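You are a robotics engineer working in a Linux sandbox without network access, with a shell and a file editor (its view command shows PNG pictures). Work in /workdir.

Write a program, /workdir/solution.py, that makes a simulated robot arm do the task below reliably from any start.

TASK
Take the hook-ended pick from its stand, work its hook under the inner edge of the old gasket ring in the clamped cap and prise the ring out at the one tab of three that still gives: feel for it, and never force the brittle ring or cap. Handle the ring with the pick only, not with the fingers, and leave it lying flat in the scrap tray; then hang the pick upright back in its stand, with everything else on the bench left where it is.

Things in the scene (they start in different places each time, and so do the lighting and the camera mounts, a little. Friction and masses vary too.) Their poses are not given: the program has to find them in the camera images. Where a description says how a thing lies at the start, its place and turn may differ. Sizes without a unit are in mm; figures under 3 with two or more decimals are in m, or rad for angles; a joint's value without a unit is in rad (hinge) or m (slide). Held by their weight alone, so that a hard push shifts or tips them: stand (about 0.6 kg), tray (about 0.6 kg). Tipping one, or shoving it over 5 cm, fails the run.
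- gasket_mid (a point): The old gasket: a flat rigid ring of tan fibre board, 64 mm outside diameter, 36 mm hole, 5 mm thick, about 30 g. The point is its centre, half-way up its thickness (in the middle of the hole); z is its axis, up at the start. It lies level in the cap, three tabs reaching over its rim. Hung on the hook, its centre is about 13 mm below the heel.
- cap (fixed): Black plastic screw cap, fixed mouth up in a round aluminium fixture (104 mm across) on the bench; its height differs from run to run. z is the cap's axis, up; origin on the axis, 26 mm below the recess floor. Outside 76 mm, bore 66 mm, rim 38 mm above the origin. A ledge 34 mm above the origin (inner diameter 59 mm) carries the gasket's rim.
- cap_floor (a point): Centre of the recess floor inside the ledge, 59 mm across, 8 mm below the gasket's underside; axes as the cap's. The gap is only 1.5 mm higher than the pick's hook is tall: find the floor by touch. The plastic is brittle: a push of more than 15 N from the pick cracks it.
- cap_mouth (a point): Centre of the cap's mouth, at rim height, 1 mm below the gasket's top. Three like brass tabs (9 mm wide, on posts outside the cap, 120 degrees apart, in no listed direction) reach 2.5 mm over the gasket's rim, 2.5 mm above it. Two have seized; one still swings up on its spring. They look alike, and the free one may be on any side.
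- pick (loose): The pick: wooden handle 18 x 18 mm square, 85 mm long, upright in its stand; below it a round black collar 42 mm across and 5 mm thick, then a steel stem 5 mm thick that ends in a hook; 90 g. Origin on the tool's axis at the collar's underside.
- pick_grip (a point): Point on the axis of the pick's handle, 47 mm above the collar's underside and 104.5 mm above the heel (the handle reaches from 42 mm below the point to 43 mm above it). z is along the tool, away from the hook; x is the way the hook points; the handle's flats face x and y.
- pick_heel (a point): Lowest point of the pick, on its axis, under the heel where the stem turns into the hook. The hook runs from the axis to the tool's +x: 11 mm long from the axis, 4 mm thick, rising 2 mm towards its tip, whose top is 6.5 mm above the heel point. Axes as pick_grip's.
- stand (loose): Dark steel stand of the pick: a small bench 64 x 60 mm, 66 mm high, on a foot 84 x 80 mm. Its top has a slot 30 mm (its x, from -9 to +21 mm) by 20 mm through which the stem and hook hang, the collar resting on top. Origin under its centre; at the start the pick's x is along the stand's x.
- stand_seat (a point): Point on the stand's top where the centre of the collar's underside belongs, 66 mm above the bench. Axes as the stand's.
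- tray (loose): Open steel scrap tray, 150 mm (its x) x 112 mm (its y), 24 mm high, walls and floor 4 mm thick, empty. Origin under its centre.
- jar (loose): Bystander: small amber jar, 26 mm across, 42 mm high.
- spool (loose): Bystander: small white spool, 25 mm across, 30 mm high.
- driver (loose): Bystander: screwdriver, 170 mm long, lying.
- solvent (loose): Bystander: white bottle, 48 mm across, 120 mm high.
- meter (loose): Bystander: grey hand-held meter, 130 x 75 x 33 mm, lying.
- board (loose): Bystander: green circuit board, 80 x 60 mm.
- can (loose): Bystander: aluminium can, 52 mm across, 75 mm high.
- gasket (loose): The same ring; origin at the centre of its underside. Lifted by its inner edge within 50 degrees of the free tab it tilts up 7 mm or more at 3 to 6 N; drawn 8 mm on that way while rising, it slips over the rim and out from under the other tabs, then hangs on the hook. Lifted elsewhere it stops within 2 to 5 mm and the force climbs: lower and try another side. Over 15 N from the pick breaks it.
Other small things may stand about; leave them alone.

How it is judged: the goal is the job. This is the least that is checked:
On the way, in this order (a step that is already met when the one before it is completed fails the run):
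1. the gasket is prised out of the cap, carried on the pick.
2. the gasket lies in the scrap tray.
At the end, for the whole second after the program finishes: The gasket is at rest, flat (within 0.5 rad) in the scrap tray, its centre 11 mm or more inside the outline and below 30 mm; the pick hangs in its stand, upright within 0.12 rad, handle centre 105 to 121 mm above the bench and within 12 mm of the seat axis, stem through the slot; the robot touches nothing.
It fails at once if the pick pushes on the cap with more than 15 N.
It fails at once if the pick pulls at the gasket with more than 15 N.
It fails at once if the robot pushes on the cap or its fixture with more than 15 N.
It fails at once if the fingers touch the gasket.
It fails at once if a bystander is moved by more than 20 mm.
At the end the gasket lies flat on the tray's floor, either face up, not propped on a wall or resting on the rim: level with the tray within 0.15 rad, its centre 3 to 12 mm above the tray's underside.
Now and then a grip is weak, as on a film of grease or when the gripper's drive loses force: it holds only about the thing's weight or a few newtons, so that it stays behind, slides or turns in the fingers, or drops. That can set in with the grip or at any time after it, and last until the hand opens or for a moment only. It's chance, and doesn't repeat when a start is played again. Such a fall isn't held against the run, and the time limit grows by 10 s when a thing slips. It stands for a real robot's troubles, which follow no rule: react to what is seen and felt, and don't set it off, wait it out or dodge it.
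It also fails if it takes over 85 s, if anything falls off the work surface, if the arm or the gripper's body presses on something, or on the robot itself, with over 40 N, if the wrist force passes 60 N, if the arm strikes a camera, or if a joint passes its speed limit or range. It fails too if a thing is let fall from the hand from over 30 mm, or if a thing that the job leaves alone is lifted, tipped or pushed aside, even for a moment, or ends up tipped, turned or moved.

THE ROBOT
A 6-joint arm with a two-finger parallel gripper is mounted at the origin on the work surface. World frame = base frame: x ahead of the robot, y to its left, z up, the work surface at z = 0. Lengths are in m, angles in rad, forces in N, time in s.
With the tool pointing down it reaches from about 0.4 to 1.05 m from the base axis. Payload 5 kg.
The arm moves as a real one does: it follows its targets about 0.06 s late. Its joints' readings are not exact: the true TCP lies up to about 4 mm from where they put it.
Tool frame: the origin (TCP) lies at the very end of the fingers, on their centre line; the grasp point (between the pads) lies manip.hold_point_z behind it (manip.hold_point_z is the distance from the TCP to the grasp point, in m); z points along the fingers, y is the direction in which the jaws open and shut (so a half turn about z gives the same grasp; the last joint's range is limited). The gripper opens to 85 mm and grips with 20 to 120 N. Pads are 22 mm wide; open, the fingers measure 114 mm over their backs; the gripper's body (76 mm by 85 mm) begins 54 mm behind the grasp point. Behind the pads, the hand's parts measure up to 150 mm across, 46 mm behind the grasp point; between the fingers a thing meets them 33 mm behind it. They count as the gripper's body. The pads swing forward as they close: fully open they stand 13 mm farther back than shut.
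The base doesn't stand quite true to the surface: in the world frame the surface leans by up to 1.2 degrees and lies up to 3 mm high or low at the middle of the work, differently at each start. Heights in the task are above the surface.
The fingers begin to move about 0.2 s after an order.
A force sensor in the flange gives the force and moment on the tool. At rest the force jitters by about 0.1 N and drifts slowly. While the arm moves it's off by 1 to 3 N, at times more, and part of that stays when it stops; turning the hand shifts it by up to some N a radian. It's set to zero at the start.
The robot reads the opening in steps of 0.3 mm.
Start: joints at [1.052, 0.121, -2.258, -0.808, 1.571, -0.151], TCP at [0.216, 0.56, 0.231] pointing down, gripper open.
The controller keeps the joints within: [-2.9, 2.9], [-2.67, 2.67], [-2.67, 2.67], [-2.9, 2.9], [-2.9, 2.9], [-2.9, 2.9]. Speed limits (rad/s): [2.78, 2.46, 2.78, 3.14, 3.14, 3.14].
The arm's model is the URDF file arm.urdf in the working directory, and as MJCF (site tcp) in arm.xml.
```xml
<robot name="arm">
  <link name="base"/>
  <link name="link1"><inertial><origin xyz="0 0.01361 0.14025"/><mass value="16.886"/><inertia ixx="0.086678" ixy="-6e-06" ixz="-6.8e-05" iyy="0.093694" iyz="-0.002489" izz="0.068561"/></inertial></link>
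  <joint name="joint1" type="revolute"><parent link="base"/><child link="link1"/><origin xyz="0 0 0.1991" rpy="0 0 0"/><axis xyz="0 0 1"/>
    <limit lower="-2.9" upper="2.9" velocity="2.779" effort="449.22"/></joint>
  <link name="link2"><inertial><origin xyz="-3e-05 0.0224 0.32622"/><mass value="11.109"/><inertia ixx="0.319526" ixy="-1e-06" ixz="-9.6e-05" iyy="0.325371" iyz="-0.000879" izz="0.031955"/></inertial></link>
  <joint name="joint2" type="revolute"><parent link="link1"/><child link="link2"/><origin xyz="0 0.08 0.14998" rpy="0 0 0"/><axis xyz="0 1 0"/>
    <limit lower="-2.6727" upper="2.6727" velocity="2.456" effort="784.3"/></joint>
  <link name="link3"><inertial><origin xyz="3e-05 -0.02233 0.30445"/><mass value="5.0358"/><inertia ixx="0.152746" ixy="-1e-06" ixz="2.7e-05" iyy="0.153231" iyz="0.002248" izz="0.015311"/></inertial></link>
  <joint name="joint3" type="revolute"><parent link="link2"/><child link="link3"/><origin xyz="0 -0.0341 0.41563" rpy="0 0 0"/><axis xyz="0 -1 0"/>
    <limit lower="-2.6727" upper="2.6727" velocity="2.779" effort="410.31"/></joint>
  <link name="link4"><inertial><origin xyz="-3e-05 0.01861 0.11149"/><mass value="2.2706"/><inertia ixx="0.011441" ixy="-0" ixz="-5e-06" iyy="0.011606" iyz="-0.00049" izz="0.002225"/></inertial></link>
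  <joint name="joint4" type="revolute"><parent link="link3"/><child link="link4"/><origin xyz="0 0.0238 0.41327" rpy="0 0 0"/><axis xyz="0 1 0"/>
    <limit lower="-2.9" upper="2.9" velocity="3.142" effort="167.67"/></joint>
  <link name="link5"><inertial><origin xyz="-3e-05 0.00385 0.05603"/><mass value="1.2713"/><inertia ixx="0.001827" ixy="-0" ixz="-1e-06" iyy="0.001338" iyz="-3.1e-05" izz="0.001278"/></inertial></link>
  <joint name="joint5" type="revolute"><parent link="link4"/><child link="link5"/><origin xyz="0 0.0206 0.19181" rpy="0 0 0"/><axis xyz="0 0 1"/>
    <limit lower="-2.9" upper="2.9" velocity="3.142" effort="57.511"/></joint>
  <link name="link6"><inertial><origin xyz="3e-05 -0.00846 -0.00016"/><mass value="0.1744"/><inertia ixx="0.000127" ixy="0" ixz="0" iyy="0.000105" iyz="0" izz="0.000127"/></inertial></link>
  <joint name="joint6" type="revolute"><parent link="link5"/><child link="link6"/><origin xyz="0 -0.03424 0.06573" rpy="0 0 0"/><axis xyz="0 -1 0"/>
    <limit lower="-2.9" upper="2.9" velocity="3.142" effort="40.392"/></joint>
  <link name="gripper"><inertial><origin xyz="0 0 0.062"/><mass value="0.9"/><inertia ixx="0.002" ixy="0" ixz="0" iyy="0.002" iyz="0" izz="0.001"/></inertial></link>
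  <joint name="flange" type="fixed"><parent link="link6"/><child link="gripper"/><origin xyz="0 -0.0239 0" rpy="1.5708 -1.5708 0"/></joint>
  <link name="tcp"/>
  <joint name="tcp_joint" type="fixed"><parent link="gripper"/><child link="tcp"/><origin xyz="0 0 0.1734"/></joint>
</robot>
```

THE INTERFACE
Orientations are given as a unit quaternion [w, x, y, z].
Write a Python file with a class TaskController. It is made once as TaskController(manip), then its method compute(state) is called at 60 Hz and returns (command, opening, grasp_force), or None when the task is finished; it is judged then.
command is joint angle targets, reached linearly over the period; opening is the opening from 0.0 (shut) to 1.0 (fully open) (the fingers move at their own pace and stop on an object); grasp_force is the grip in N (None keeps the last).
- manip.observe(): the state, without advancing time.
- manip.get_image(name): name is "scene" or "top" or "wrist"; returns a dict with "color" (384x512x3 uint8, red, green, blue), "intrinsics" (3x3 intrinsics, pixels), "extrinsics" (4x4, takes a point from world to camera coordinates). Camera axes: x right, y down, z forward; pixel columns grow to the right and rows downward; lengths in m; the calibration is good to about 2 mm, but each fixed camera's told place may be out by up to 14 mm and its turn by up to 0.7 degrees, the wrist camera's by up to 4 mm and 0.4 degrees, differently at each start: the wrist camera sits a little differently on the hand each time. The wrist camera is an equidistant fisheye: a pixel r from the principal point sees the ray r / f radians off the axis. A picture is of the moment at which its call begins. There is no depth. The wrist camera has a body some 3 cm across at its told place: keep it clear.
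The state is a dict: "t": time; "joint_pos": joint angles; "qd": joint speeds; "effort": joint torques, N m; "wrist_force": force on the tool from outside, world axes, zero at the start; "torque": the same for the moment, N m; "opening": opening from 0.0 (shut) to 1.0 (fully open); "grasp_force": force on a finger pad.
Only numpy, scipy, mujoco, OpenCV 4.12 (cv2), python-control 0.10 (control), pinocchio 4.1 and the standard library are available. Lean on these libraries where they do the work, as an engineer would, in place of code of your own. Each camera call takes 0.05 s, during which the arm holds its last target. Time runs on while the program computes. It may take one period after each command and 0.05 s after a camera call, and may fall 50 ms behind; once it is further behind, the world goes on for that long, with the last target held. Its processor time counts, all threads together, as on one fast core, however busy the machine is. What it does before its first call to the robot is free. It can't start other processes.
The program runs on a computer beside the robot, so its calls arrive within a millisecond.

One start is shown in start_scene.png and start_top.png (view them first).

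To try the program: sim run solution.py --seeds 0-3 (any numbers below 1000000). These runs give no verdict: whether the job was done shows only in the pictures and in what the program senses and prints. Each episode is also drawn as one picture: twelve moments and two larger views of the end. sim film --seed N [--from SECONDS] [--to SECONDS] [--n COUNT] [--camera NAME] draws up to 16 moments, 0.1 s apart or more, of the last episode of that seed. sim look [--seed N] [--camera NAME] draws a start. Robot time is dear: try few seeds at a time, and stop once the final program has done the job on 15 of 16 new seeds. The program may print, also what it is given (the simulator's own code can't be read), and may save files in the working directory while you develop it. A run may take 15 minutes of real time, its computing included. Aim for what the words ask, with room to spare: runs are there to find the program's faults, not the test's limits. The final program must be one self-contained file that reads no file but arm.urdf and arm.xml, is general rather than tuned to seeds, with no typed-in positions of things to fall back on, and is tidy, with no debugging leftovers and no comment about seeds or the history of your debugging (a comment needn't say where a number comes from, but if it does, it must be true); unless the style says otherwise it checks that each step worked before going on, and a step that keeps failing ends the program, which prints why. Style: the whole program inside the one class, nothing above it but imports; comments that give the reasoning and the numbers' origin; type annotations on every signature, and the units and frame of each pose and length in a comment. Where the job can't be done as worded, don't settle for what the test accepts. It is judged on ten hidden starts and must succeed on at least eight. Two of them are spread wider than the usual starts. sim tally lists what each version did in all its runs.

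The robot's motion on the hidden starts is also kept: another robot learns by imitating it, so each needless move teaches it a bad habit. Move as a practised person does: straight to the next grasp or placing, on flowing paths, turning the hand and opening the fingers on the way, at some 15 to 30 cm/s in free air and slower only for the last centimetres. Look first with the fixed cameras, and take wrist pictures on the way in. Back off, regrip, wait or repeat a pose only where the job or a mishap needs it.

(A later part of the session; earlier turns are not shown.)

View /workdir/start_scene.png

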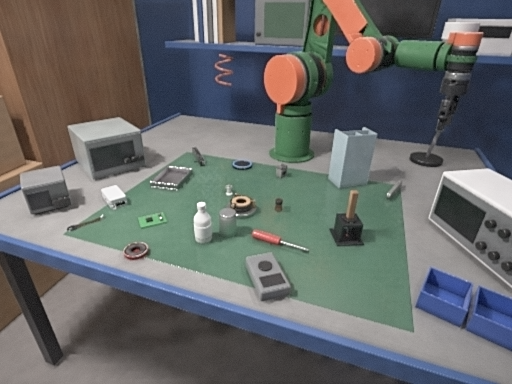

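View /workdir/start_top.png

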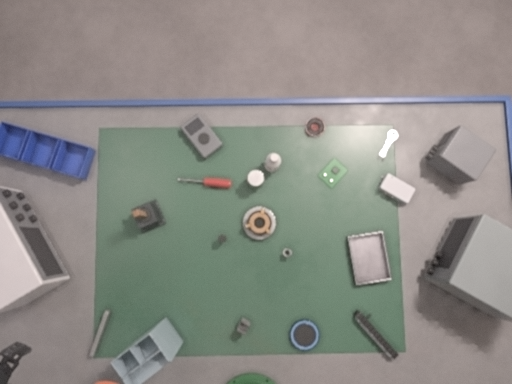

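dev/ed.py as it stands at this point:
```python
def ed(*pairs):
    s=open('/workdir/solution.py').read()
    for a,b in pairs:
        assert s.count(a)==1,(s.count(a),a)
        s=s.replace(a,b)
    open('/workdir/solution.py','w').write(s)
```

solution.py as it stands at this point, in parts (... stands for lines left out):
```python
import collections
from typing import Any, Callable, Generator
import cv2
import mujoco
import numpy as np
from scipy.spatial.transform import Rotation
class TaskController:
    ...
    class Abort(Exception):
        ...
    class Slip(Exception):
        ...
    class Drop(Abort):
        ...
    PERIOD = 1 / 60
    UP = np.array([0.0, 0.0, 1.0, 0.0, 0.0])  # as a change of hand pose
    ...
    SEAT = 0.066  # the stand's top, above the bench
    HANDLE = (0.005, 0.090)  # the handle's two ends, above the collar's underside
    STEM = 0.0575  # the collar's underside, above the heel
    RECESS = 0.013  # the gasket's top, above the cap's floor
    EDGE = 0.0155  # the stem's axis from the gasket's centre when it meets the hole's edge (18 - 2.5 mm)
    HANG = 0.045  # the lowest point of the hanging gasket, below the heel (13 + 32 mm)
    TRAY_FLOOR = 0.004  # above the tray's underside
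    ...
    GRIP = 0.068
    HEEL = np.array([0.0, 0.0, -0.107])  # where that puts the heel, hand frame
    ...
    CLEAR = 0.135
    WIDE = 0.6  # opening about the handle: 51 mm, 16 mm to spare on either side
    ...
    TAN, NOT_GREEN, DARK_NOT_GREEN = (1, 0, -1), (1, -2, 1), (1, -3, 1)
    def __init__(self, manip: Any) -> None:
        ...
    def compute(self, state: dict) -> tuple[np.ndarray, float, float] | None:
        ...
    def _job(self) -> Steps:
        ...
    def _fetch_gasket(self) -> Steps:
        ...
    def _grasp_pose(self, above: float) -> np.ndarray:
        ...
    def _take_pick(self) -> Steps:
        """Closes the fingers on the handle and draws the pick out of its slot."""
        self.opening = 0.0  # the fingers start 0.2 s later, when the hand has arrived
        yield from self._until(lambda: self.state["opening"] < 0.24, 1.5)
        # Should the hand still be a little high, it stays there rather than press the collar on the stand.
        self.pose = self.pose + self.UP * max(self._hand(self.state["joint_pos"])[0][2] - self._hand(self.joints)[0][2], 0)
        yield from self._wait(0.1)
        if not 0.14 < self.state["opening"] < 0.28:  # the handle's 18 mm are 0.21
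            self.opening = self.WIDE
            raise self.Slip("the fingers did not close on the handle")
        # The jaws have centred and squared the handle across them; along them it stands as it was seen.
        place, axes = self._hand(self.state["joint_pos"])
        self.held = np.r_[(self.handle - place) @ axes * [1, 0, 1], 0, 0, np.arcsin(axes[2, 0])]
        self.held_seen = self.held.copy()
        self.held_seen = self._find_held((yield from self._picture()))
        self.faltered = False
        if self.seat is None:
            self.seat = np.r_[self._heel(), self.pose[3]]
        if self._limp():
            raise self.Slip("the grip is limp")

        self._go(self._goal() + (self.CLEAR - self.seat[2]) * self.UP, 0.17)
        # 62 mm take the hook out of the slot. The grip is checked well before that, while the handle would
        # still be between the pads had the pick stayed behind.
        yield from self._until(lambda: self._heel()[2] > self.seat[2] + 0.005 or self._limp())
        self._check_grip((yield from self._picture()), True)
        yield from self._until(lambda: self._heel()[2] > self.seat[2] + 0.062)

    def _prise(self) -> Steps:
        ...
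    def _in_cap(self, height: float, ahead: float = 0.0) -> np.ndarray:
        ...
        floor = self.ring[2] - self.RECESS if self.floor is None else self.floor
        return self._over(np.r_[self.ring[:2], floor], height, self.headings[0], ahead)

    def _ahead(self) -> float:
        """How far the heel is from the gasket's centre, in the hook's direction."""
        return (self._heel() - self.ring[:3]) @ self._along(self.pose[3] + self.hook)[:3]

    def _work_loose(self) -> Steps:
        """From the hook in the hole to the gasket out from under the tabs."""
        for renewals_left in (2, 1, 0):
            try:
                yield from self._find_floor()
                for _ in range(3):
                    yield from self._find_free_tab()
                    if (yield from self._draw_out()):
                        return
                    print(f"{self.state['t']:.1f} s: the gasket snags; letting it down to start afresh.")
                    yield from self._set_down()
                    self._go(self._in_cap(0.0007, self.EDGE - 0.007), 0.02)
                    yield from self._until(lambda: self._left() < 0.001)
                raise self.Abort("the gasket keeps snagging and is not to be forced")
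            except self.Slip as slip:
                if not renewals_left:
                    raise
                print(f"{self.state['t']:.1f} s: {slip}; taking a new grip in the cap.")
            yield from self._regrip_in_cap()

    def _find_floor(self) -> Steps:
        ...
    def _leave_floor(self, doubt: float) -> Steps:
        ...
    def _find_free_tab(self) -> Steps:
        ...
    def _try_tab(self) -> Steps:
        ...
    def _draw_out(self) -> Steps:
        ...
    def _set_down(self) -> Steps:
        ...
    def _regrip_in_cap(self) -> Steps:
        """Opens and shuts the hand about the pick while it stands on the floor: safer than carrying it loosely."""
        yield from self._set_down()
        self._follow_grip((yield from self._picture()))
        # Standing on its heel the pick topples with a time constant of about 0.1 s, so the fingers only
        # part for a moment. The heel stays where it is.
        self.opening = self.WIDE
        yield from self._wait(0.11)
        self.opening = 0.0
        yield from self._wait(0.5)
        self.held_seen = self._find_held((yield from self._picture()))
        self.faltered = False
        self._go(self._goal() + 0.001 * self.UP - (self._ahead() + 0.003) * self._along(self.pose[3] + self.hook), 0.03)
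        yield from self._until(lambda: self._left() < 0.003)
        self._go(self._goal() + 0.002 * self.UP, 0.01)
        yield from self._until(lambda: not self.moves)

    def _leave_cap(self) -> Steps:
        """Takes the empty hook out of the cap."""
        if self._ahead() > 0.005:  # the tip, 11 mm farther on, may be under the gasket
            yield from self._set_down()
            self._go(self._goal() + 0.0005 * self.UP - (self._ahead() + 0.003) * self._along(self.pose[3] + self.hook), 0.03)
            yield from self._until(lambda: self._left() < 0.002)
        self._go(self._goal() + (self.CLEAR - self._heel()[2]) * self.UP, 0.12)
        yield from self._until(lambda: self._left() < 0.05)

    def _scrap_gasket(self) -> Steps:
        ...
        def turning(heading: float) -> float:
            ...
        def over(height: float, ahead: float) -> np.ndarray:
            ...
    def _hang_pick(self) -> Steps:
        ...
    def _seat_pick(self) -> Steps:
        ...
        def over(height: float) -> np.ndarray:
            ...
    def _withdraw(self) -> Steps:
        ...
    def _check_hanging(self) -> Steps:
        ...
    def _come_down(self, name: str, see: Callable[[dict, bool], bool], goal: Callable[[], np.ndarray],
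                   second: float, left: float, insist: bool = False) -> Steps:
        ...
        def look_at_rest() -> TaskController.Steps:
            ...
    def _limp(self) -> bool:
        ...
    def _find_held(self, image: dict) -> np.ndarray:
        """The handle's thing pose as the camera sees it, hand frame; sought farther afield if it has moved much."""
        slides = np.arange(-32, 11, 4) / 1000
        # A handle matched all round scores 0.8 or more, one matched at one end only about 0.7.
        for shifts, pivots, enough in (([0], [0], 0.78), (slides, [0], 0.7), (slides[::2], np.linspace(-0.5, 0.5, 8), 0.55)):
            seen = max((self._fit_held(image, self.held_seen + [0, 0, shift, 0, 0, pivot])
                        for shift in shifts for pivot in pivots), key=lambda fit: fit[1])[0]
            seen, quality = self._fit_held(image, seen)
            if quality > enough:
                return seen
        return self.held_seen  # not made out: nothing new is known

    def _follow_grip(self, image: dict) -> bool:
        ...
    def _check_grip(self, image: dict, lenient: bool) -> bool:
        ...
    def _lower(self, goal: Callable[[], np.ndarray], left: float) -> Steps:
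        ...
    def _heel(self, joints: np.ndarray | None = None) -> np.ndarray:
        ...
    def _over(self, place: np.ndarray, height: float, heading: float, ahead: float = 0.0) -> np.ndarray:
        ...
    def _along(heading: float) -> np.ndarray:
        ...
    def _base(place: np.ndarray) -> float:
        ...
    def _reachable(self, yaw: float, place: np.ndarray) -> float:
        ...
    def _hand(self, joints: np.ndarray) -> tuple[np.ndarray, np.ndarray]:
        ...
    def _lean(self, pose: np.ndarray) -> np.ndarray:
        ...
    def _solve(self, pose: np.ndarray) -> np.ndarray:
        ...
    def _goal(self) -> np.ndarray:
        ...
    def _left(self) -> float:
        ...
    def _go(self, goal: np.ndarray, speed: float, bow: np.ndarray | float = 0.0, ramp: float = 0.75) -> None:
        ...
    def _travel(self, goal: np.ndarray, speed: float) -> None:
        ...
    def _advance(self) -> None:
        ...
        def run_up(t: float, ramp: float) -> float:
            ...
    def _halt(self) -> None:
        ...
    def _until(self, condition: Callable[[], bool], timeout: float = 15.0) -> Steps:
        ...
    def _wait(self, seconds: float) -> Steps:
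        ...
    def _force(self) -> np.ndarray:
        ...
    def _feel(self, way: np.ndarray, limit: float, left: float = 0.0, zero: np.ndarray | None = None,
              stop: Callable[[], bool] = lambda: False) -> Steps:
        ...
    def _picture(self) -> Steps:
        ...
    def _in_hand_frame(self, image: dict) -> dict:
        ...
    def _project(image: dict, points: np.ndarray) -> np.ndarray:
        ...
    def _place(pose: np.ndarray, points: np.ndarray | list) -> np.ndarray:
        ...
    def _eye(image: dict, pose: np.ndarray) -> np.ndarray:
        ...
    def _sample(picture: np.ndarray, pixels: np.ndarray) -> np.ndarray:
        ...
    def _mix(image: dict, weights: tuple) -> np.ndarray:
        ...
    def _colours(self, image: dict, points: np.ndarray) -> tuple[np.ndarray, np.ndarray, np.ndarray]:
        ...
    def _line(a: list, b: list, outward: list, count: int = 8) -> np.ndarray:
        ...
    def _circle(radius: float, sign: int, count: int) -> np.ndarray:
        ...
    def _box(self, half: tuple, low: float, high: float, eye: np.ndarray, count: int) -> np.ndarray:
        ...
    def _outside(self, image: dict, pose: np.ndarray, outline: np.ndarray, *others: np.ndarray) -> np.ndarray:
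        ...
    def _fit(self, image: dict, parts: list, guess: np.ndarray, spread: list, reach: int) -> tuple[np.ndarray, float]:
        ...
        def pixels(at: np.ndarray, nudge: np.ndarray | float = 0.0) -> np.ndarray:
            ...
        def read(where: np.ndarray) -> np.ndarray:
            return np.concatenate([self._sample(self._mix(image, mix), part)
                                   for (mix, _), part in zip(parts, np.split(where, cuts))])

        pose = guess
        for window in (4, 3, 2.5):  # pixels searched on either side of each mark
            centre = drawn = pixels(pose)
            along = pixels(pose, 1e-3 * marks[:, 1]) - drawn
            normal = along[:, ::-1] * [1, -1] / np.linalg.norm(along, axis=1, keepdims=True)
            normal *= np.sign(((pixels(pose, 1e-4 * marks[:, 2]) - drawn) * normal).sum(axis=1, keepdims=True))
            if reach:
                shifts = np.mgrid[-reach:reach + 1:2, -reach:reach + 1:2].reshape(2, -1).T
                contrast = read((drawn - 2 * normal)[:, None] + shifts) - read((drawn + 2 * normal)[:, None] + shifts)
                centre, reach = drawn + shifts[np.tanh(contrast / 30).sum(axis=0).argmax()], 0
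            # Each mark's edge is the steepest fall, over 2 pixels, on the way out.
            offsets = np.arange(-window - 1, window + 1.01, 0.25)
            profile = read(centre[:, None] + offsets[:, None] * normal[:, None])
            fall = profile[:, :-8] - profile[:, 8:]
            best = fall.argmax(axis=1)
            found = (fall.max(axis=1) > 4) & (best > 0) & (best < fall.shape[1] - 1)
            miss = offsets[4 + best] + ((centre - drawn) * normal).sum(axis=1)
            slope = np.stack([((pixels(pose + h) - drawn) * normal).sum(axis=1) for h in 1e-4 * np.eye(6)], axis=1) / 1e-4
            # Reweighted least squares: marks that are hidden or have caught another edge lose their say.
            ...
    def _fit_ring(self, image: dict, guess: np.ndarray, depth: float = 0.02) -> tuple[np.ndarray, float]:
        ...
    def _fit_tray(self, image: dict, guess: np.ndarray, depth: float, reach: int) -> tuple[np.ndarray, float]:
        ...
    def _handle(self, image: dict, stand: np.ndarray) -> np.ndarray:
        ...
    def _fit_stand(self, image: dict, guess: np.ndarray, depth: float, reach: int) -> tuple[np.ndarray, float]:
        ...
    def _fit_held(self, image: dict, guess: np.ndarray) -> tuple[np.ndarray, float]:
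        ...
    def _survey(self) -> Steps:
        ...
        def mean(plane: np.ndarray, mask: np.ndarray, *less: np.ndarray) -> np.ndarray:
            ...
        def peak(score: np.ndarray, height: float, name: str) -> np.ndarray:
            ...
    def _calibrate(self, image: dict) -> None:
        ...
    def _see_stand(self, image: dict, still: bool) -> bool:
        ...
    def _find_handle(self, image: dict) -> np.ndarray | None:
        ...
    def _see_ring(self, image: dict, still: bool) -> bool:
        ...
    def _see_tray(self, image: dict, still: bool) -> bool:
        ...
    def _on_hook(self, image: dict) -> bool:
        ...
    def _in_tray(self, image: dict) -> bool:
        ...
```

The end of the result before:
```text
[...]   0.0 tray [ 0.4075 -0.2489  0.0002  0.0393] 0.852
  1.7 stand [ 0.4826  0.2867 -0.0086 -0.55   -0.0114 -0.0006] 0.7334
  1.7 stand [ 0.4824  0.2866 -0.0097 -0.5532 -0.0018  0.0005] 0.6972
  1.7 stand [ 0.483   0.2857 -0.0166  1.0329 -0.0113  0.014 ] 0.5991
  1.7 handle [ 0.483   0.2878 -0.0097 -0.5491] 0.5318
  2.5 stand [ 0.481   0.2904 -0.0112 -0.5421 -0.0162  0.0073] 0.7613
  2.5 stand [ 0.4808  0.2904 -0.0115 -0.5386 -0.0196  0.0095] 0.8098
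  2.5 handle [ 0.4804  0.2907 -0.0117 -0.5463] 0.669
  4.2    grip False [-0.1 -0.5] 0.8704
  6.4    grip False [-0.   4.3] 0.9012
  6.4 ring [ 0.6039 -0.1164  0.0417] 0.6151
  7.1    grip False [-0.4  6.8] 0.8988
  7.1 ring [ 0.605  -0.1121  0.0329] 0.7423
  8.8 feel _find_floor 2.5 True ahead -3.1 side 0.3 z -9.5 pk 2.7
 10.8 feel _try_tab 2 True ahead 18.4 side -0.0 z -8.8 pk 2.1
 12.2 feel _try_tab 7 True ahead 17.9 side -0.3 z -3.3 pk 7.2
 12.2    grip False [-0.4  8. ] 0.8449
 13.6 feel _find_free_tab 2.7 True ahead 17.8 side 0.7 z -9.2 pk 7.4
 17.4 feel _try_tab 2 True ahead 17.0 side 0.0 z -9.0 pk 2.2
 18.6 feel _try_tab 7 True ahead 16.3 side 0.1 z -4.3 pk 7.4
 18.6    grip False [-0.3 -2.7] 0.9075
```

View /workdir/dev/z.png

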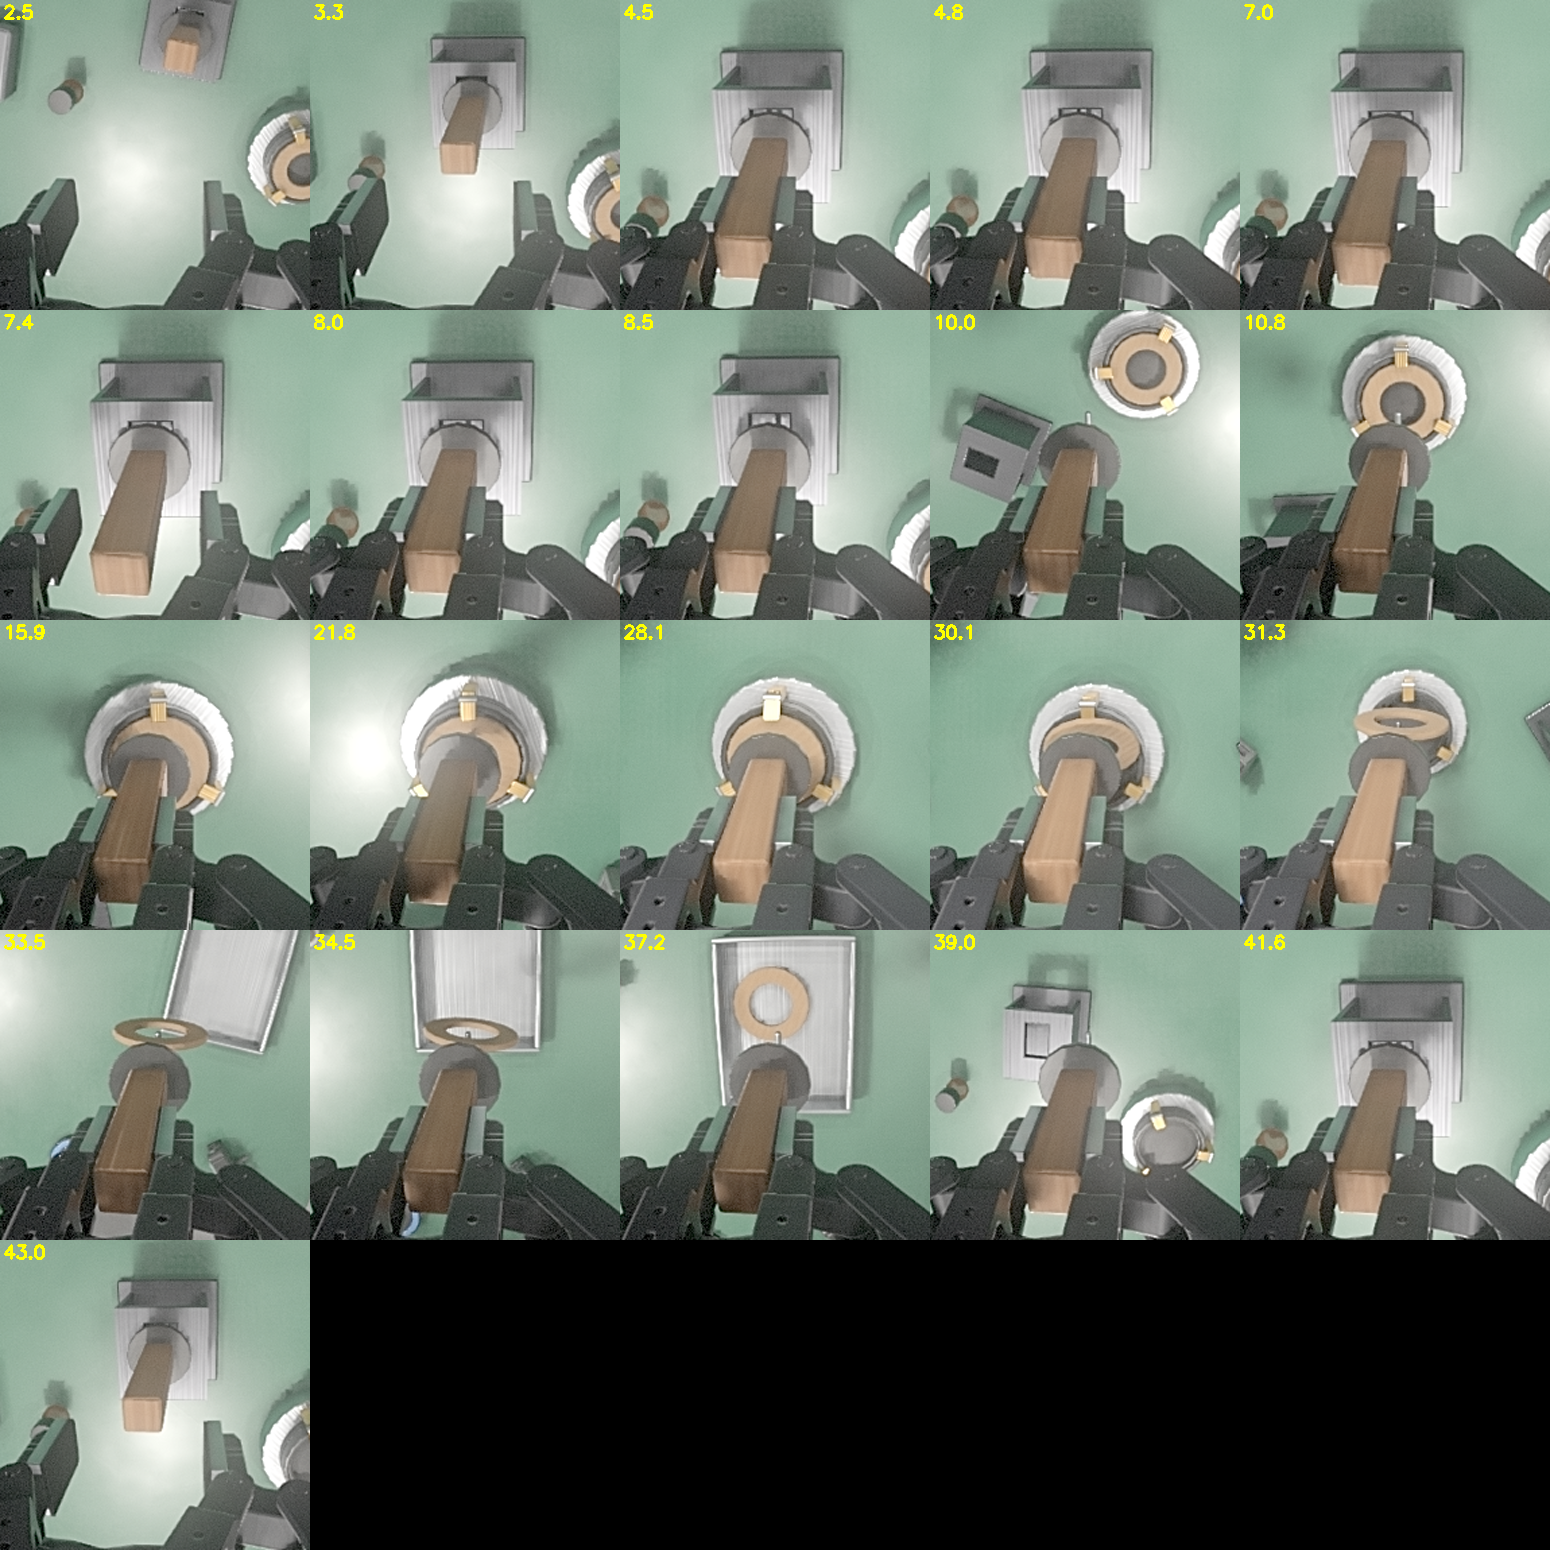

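```bash
cd /workdir && cat > dev/ends.py <<'E'
import cv2,numpy as np,sys,glob,os
o=[]
for s in sys.argv[1:]:
    f=max(glob.glob(f'/workdir/pics/film_*_{s}.png'),key=os.path.getmtime);im=cv2.imread(f)[675:]
    v=np.hstack([im[:330,130:430],im[90:420,700:1130]]).copy();cv2.putText(v,s,(3,20),0,.7,(0,255,255),2);o.append(v)
if len(o)%2:o.append(o[0]*0)
cv2.imwrite('/workdir/dev/e.png',np.vstack([np.hstack(o[i:i+2]) for i in range(0,len(o),2)]))
E
python dev/ends.py 158 146; awk 'length>120{print FILENAME":"NR": "length}' solution.py; python -m pyflakes solution.py 2>&1 | head; python - <<'E'
import ast,re
s=open('/workdir/solution.py').read();t=ast.parse(s)
for n in ast.walk(t):
    if isinstance(n,ast.FunctionDef):
        if n.returns is None or any(a.annotation is None and a.arg!='self' for a in n.args.args):print('unannotated',n.name)
        if len(re.findall(r'\b'+n.name+r'\b',s))<2:print('unused',n.name)
for a in set(re.findall(r'self\.(\w+)',s)):
    if len(re.findall(r'\b'+a+r'\b',s))<2:print('once',a)
print(re.findall(r'(?i)seed|debug',s))
E
```

View /workdir/dev/e.png

```text
solution.py:159: 123
solution.py:366: 125
solution.py:496: 125
solution.py:823: 122
unused __init__
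unused compute
[]
```

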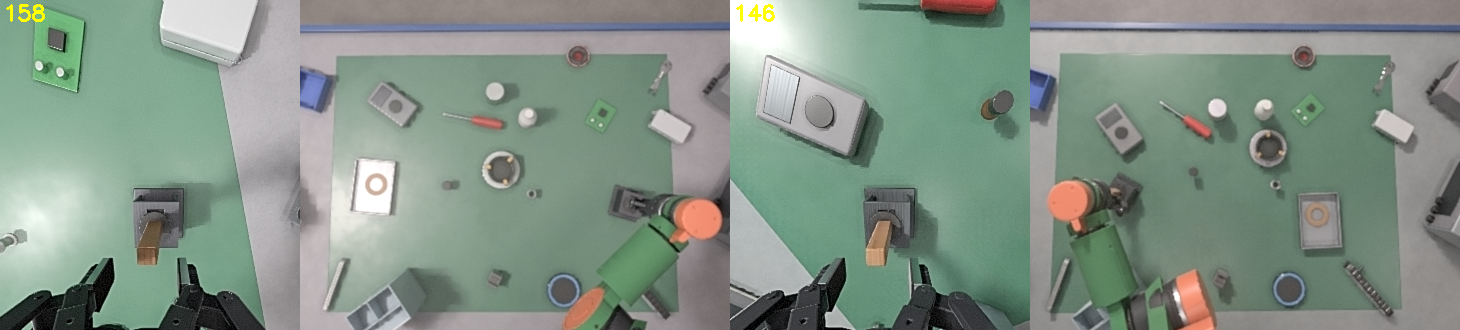

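```bash
cd /workdir && python - <<'E'
import sys;sys.path.insert(0,'dev')
from ed import ed
ed(('''        self.pose = self.pose + self.UP * max(self._hand(self.state["joint_pos"])[0][2] - self._hand(self.joints)[0][2], 0)
''','''        high = self._hand(self.state["joint_pos"])[0][2] - self._hand(self.joints)[0][2]
        self.pose = self.pose + max(high, 0) * self.UP
'''),
('''        self._go(self._goal() + 0.001 * self.UP - (self._ahead() + 0.003) * self._along(self.pose[3] + self.hook), 0.03)
''','''        self._go(self._goal() + 0.001 * self.UP + self._way_back(), 0.03)
'''),
('''            self._go(self._goal() + 0.0005 * self.UP - (self._ahead() + 0.003) * self._along(self.pose[3] + self.hook), 0.03)
''','''            self._go(self._goal() + 0.0005 * self.UP + self._way_back(), 0.03)
'''),
('''    def _work_loose(self)''','''    def _way_back(self) -> np.ndarray:
        """The change of hand pose that takes the stem back to where it goes in, 3 mm behind the gasket's centre."""
        return -(self._ahead() + 0.003) * self._along(self.pose[3] + self.hook)

    def _work_loose(self)'''),
('''        slides = np.arange(-32, 11, 4) / 1000
''','''        slides, turns = np.arange(-32, 11, 4) / 1000, np.linspace(-0.5, 0.5, 8)
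'''),
("(slides[::2], np.linspace(-0.5, 0.5, 8), 0.55)","(slides[::2], turns, 0.55)"),
('''            slope = np.stack([((pixels(pose + h) - drawn) * normal).sum(axis=1) for h in 1e-4 * np.eye(6)], axis=1) / 1e-4
''','''            slope = np.array([((pixels(pose + h) - drawn) * normal).sum(axis=1) for h in 1e-4 * np.eye(6)]).T / 1e-4
'''))
E
awk 'length>120{print FILENAME":"NR": "length}' solution.py; cp solution.py dev/v4_solution.py; sim run solution.py --seeds 3000-3003 && python dev/ends.py 3000 3001 3002 3003
```

View /workdir/dev/e.png

```text
seed 3000: ran (37.61 s, 0.11 s of it while the program computed)
  peaks (forces smoothed over 0.04 s; joint_speed as a share of its limit): {'wrist_N': 11.13, 'joint_speed': 0.56}
seed 3001: ran (41.82 s, 0.07 s of it while the program computed)
  peaks (forces smoothed over 0.04 s; joint_speed as a share of its limit): {'wrist_N': 10.48, 'joint_speed': 0.76}
seed 3002: ran (30.02 s, 0.14 s of it while the program computed)
  peaks (forces smoothed over 0.04 s; joint_speed as a share of its limit): {'wrist_N': 7.46, 'joint_speed': 0.61}
seed 3003: ran (29.43 s, 0.13 s of it while the program computed)
  peaks (forces smoothed over 0.04 s; joint_speed as a share of its limit): {'wrist_N': 7.86, 'joint_speed': 0.76}
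seed 3000 drawn, picture: /workdir/pics/film_53_3000.png
seed 3001 drawn, picture: /workdir/pics/film_53_3001.png
seed 3002 drawn, picture: /workdir/pics/film_53_3002.png
seed 3003 drawn, picture: /workdir/pics/film_53_3003.png
4 run
```

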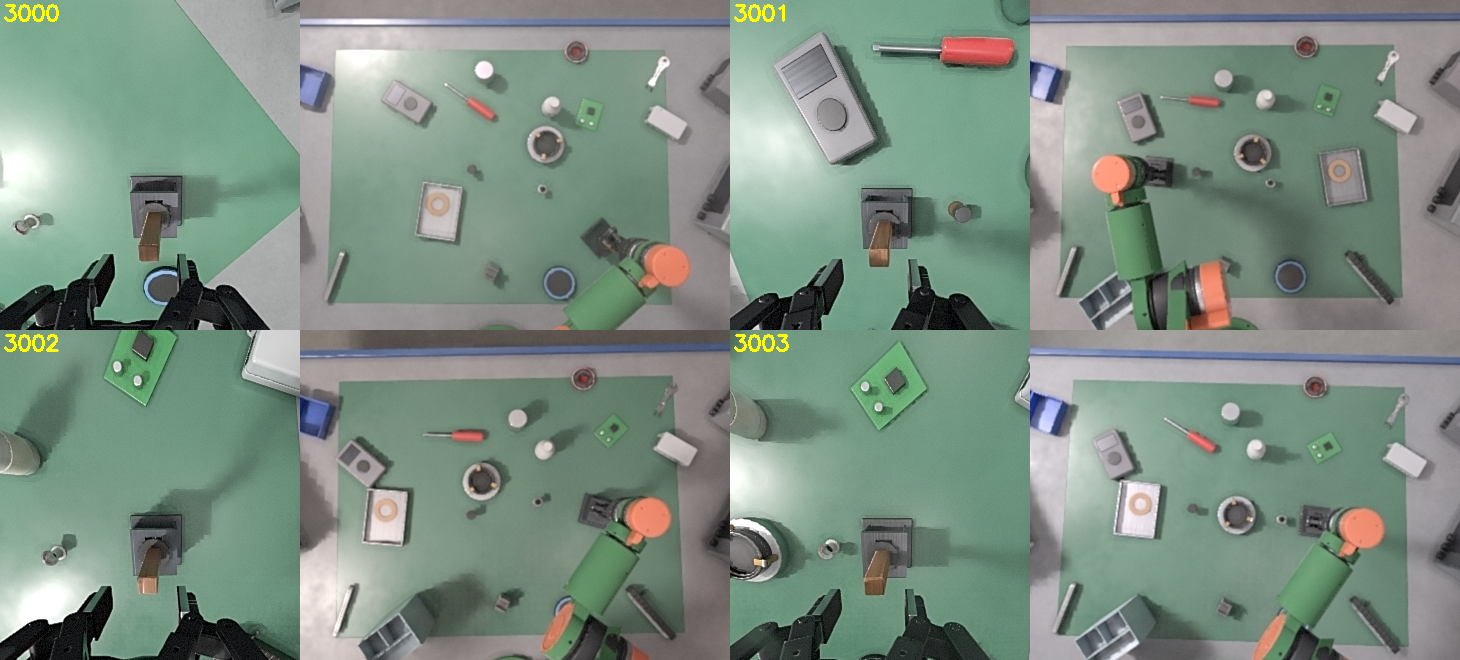

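```bash
cd /workdir && sim run solution.py --seeds 3004-3007 && python dev/ends.py 3004 3005 3006 3007
```

View /workdir/dev/e.png

```text
seed 3004: ran (27.85 s, 0.08 s of it while the program computed)
  peaks (forces smoothed over 0.04 s; joint_speed as a share of its limit): {'wrist_N': 8.39, 'joint_speed': 0.5}
seed 3005: ran (28.29 s, 0.12 s of it while the program computed)
  peaks (forces smoothed over 0.04 s; joint_speed as a share of its limit): {'wrist_N': 13.71, 'joint_speed': 0.7}
seed 3006: ran (40.77 s, 0.08 s of it while the program computed)
  peaks (forces smoothed over 0.04 s; joint_speed as a share of its limit): {'wrist_N': 11.24, 'joint_speed': 0.68}
seed 3007: ran (46.53 s, 0.11 s of it while the program computed)
  peaks (forces smoothed over 0.04 s; joint_speed as a share of its limit): {'wrist_N': 11.82, 'joint_speed': 0.59}
  printed:
    14.7 s: the pick has moved in the fingers; taking a new grip in the cap.
seed 3004 drawn, picture: /workdir/pics/film_57_3004.png
seed 3005 drawn, picture: /workdir/pics/film_57_3005.png
seed 3006 drawn, picture: /workdir/pics/film_57_3006.png
seed 3007 drawn, picture: /workdir/pics/film_57_3007.png
4 run
```

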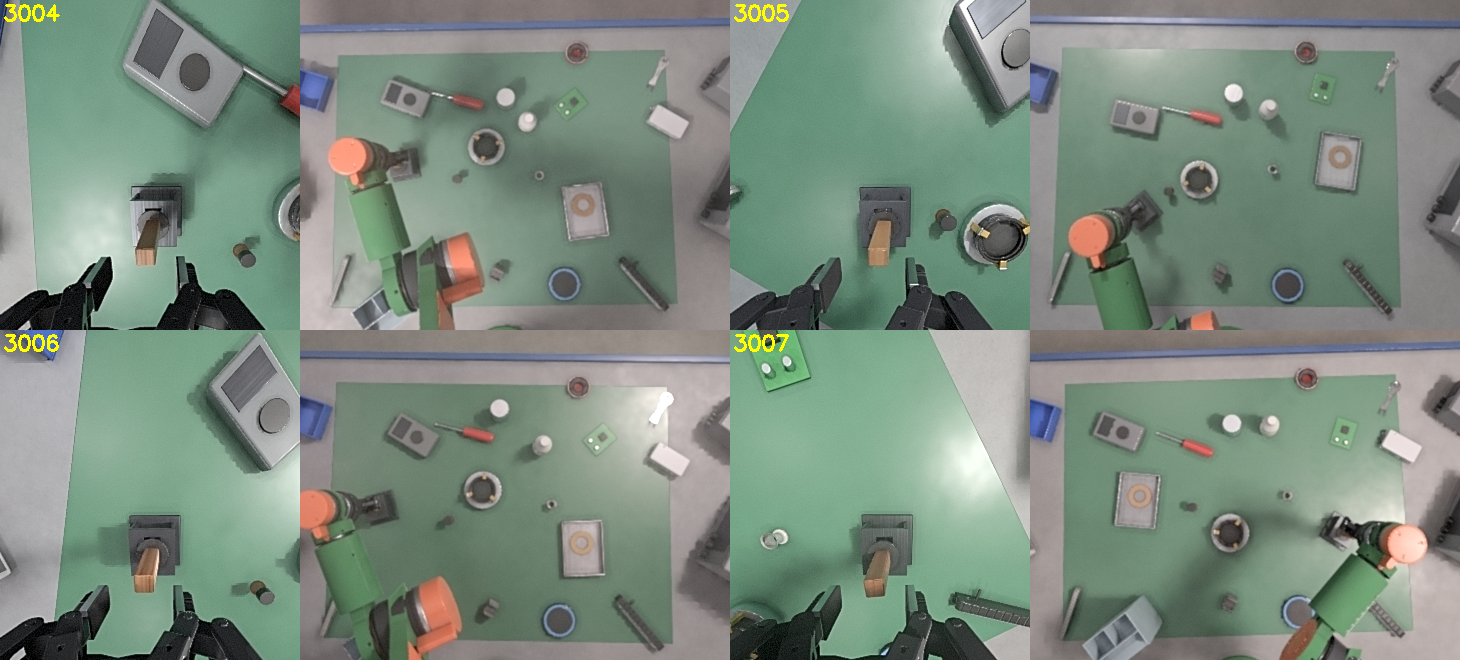

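```bash
cd /workdir && sim run solution.py --seeds 3008-3011 && python dev/ends.py 3008 3009 3010 3011
```

View /workdir/dev/e.png

```text
seed 3008: ran (41.75 s, 0.18 s of it while the program computed)
  peaks (forces smoothed over 0.04 s; joint_speed as a share of its limit): {'wrist_N': 12.28, 'joint_speed': 0.71}
seed 3009: ran (27.62 s, 0.07 s of it while the program computed)
  peaks (forces smoothed over 0.04 s; joint_speed as a share of its limit): {'wrist_N': 6.84, 'joint_speed': 0.59}
seed 3010: ran (39.53 s, 0.13 s of it while the program computed)
  peaks (forces smoothed over 0.04 s; joint_speed as a share of its limit): {'wrist_N': 10.47, 'joint_speed': 0.57}
seed 3011: ran (35.11 s, 0.14 s of it while the program computed)
  peaks (forces smoothed over 0.04 s; joint_speed as a share of its limit): {'wrist_N': 11.6, 'joint_speed': 0.57}
seed 3008 drawn, picture: /workdir/pics/film_61_3008.png
seed 3009 drawn, picture: /workdir/pics/film_61_3009.png
seed 3010 drawn, picture: /workdir/pics/film_61_3010.png
seed 3011 drawn, picture: /workdir/pics/film_61_3011.png
4 run
```

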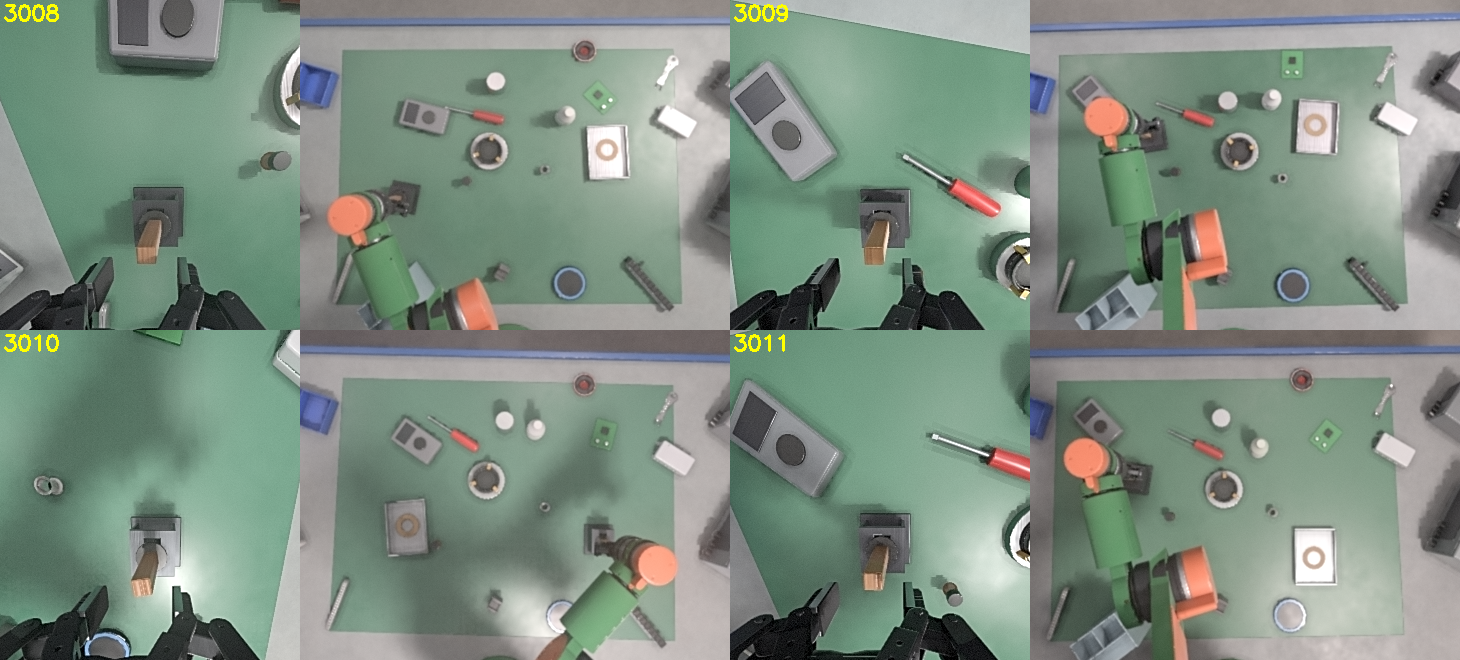

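```bash
cd /workdir && sim run solution.py --seeds 3012-3015 && python dev/ends.py 3012 3013 3014 3015; sim tally | tail -30; cmp solution.py dev/v4_solution.py
```

View /workdir/dev/e.png

```text
seed 3012: ran (30.15 s, 0.13 s of it while the program computed)
  peaks (forces smoothed over 0.04 s; joint_speed as a share of its limit): {'wrist_N': 9.64, 'joint_speed': 0.5}
seed 3013: ran (37.91 s, 0.16 s of it while the program computed)
  peaks (forces smoothed over 0.04 s; joint_speed as a share of its limit): {'wrist_N': 9.41, 'joint_speed': 0.57}
seed 3014: ran (30.57 s, 0.13 s of it while the program computed)
  peaks (forces smoothed over 0.04 s; joint_speed as a share of its limit): {'wrist_N': 11.46, 'joint_speed': 0.4}
seed 3015: ran (35.93 s, 0.14 s of it while the program computed)
  peaks (forces smoothed over 0.04 s; joint_speed as a share of its limit): {'wrist_N': 10.66, 'joint_speed': 0.67}
seed 3012 drawn, picture: /workdir/pics/film_65_3012.png
seed 3013 drawn, picture: /workdir/pics/film_65_3013.png
seed 3014 drawn, picture: /workdir/pics/film_65_3014.png
seed 3015 drawn, picture: /workdir/pics/film_65_3015.png
4 run
versions 1-6: 25 runs
version 7, dev/logged.py: 1 runs, on seeds 1; peak wrist force 16 N, highest fall 9 mm, largest shift of a thing to be left alone 0 mm
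version 8, dev/logged.py: 3 runs, on seeds 6-8; peak wrist force 11 N, highest fall 51 mm, largest shift of a thing to be left alone 0 mm
version 9, dev/logged.py: 4 runs, on seeds 6,12-14; peak wrist force 11 N, highest fall 10 mm, largest shift of a thing to be left alone 0 mm
version 10, dev/logged.py: 1 runs, on seeds 15; peak wrist force 11 N, highest fall 0 mm, largest shift of a thing to be left alone 0 mm
version 11, dev/logged.py: 1 runs, on seeds 15; peak wrist force 10 N, highest fall 7 mm, largest shift of a thing to be left alone 0 mm
version 12, dev/logged.py: 1 runs, on seeds 7; peak wrist force 12 N, highest fall 9 mm, largest shift of a thing to be left alone 0 mm
version 13, dev/logged.py: 1 runs, on seeds 15; peak wrist force 11 N, highest fall 9 mm, largest shift of a thing to be left alone 0 mm
version 14, dev/logged.py: 1 runs, on seeds 15; peak wrist force 11 N, highest fall 8 mm, largest shift of a thing to be left alone 0 mm
version 15, dev/logged.py: 3 runs, on seeds 16-18; peak wrist force 10 N, highest fall 13 mm, largest shift of a thing to be left alone 0 mm
version 16, dev/logged.py: 4 runs, on seeds 19-22; peak wrist force 17 N, highest fall 13 mm, largest shift of a thing to be left alone 0 mm
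version 17, dev/logged.py: 4 runs, on seeds 129,146,158,177; peak wrist force 14 N, highest fall 9 mm, largest shift of a thing to be left alone 0 mm
version 18, solution.py as it stands: 16 runs, on seeds 3000-3015; peak wrist force 14 N, highest fall 14 mm, largest shift of a thing to be left alone 0 mm
```

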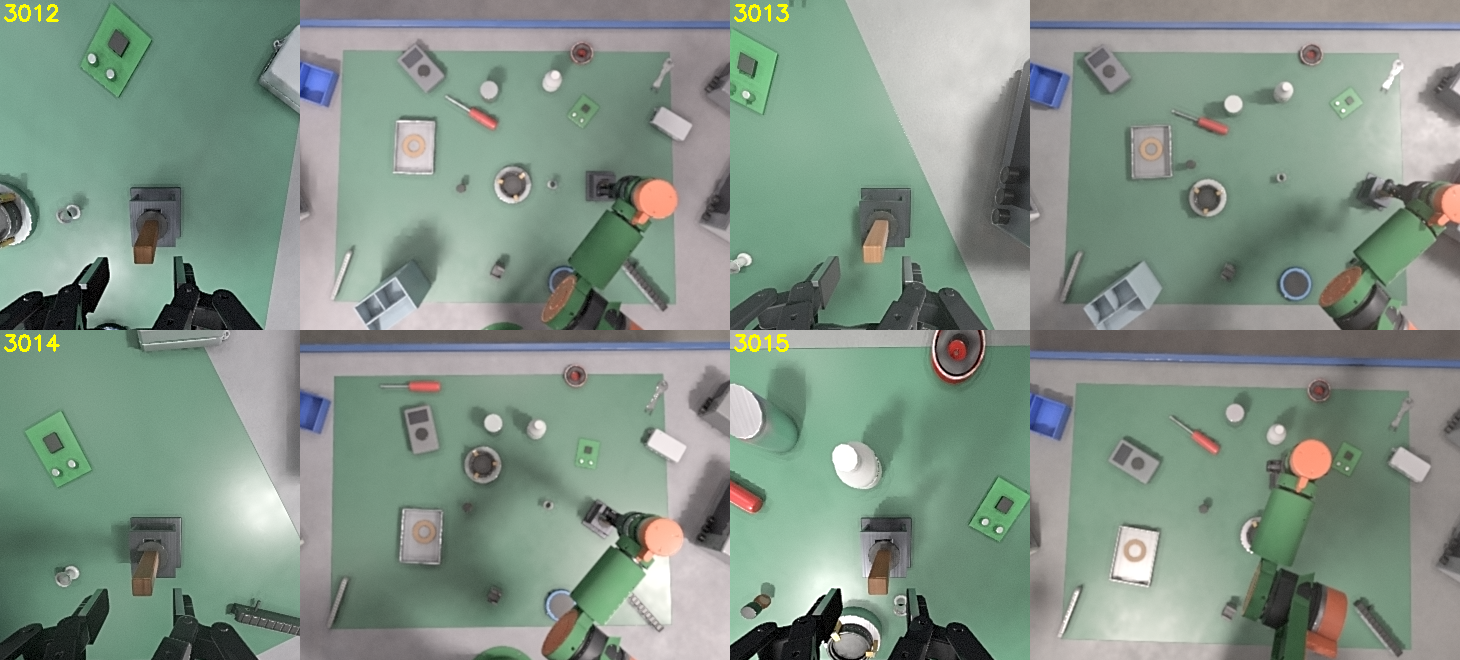

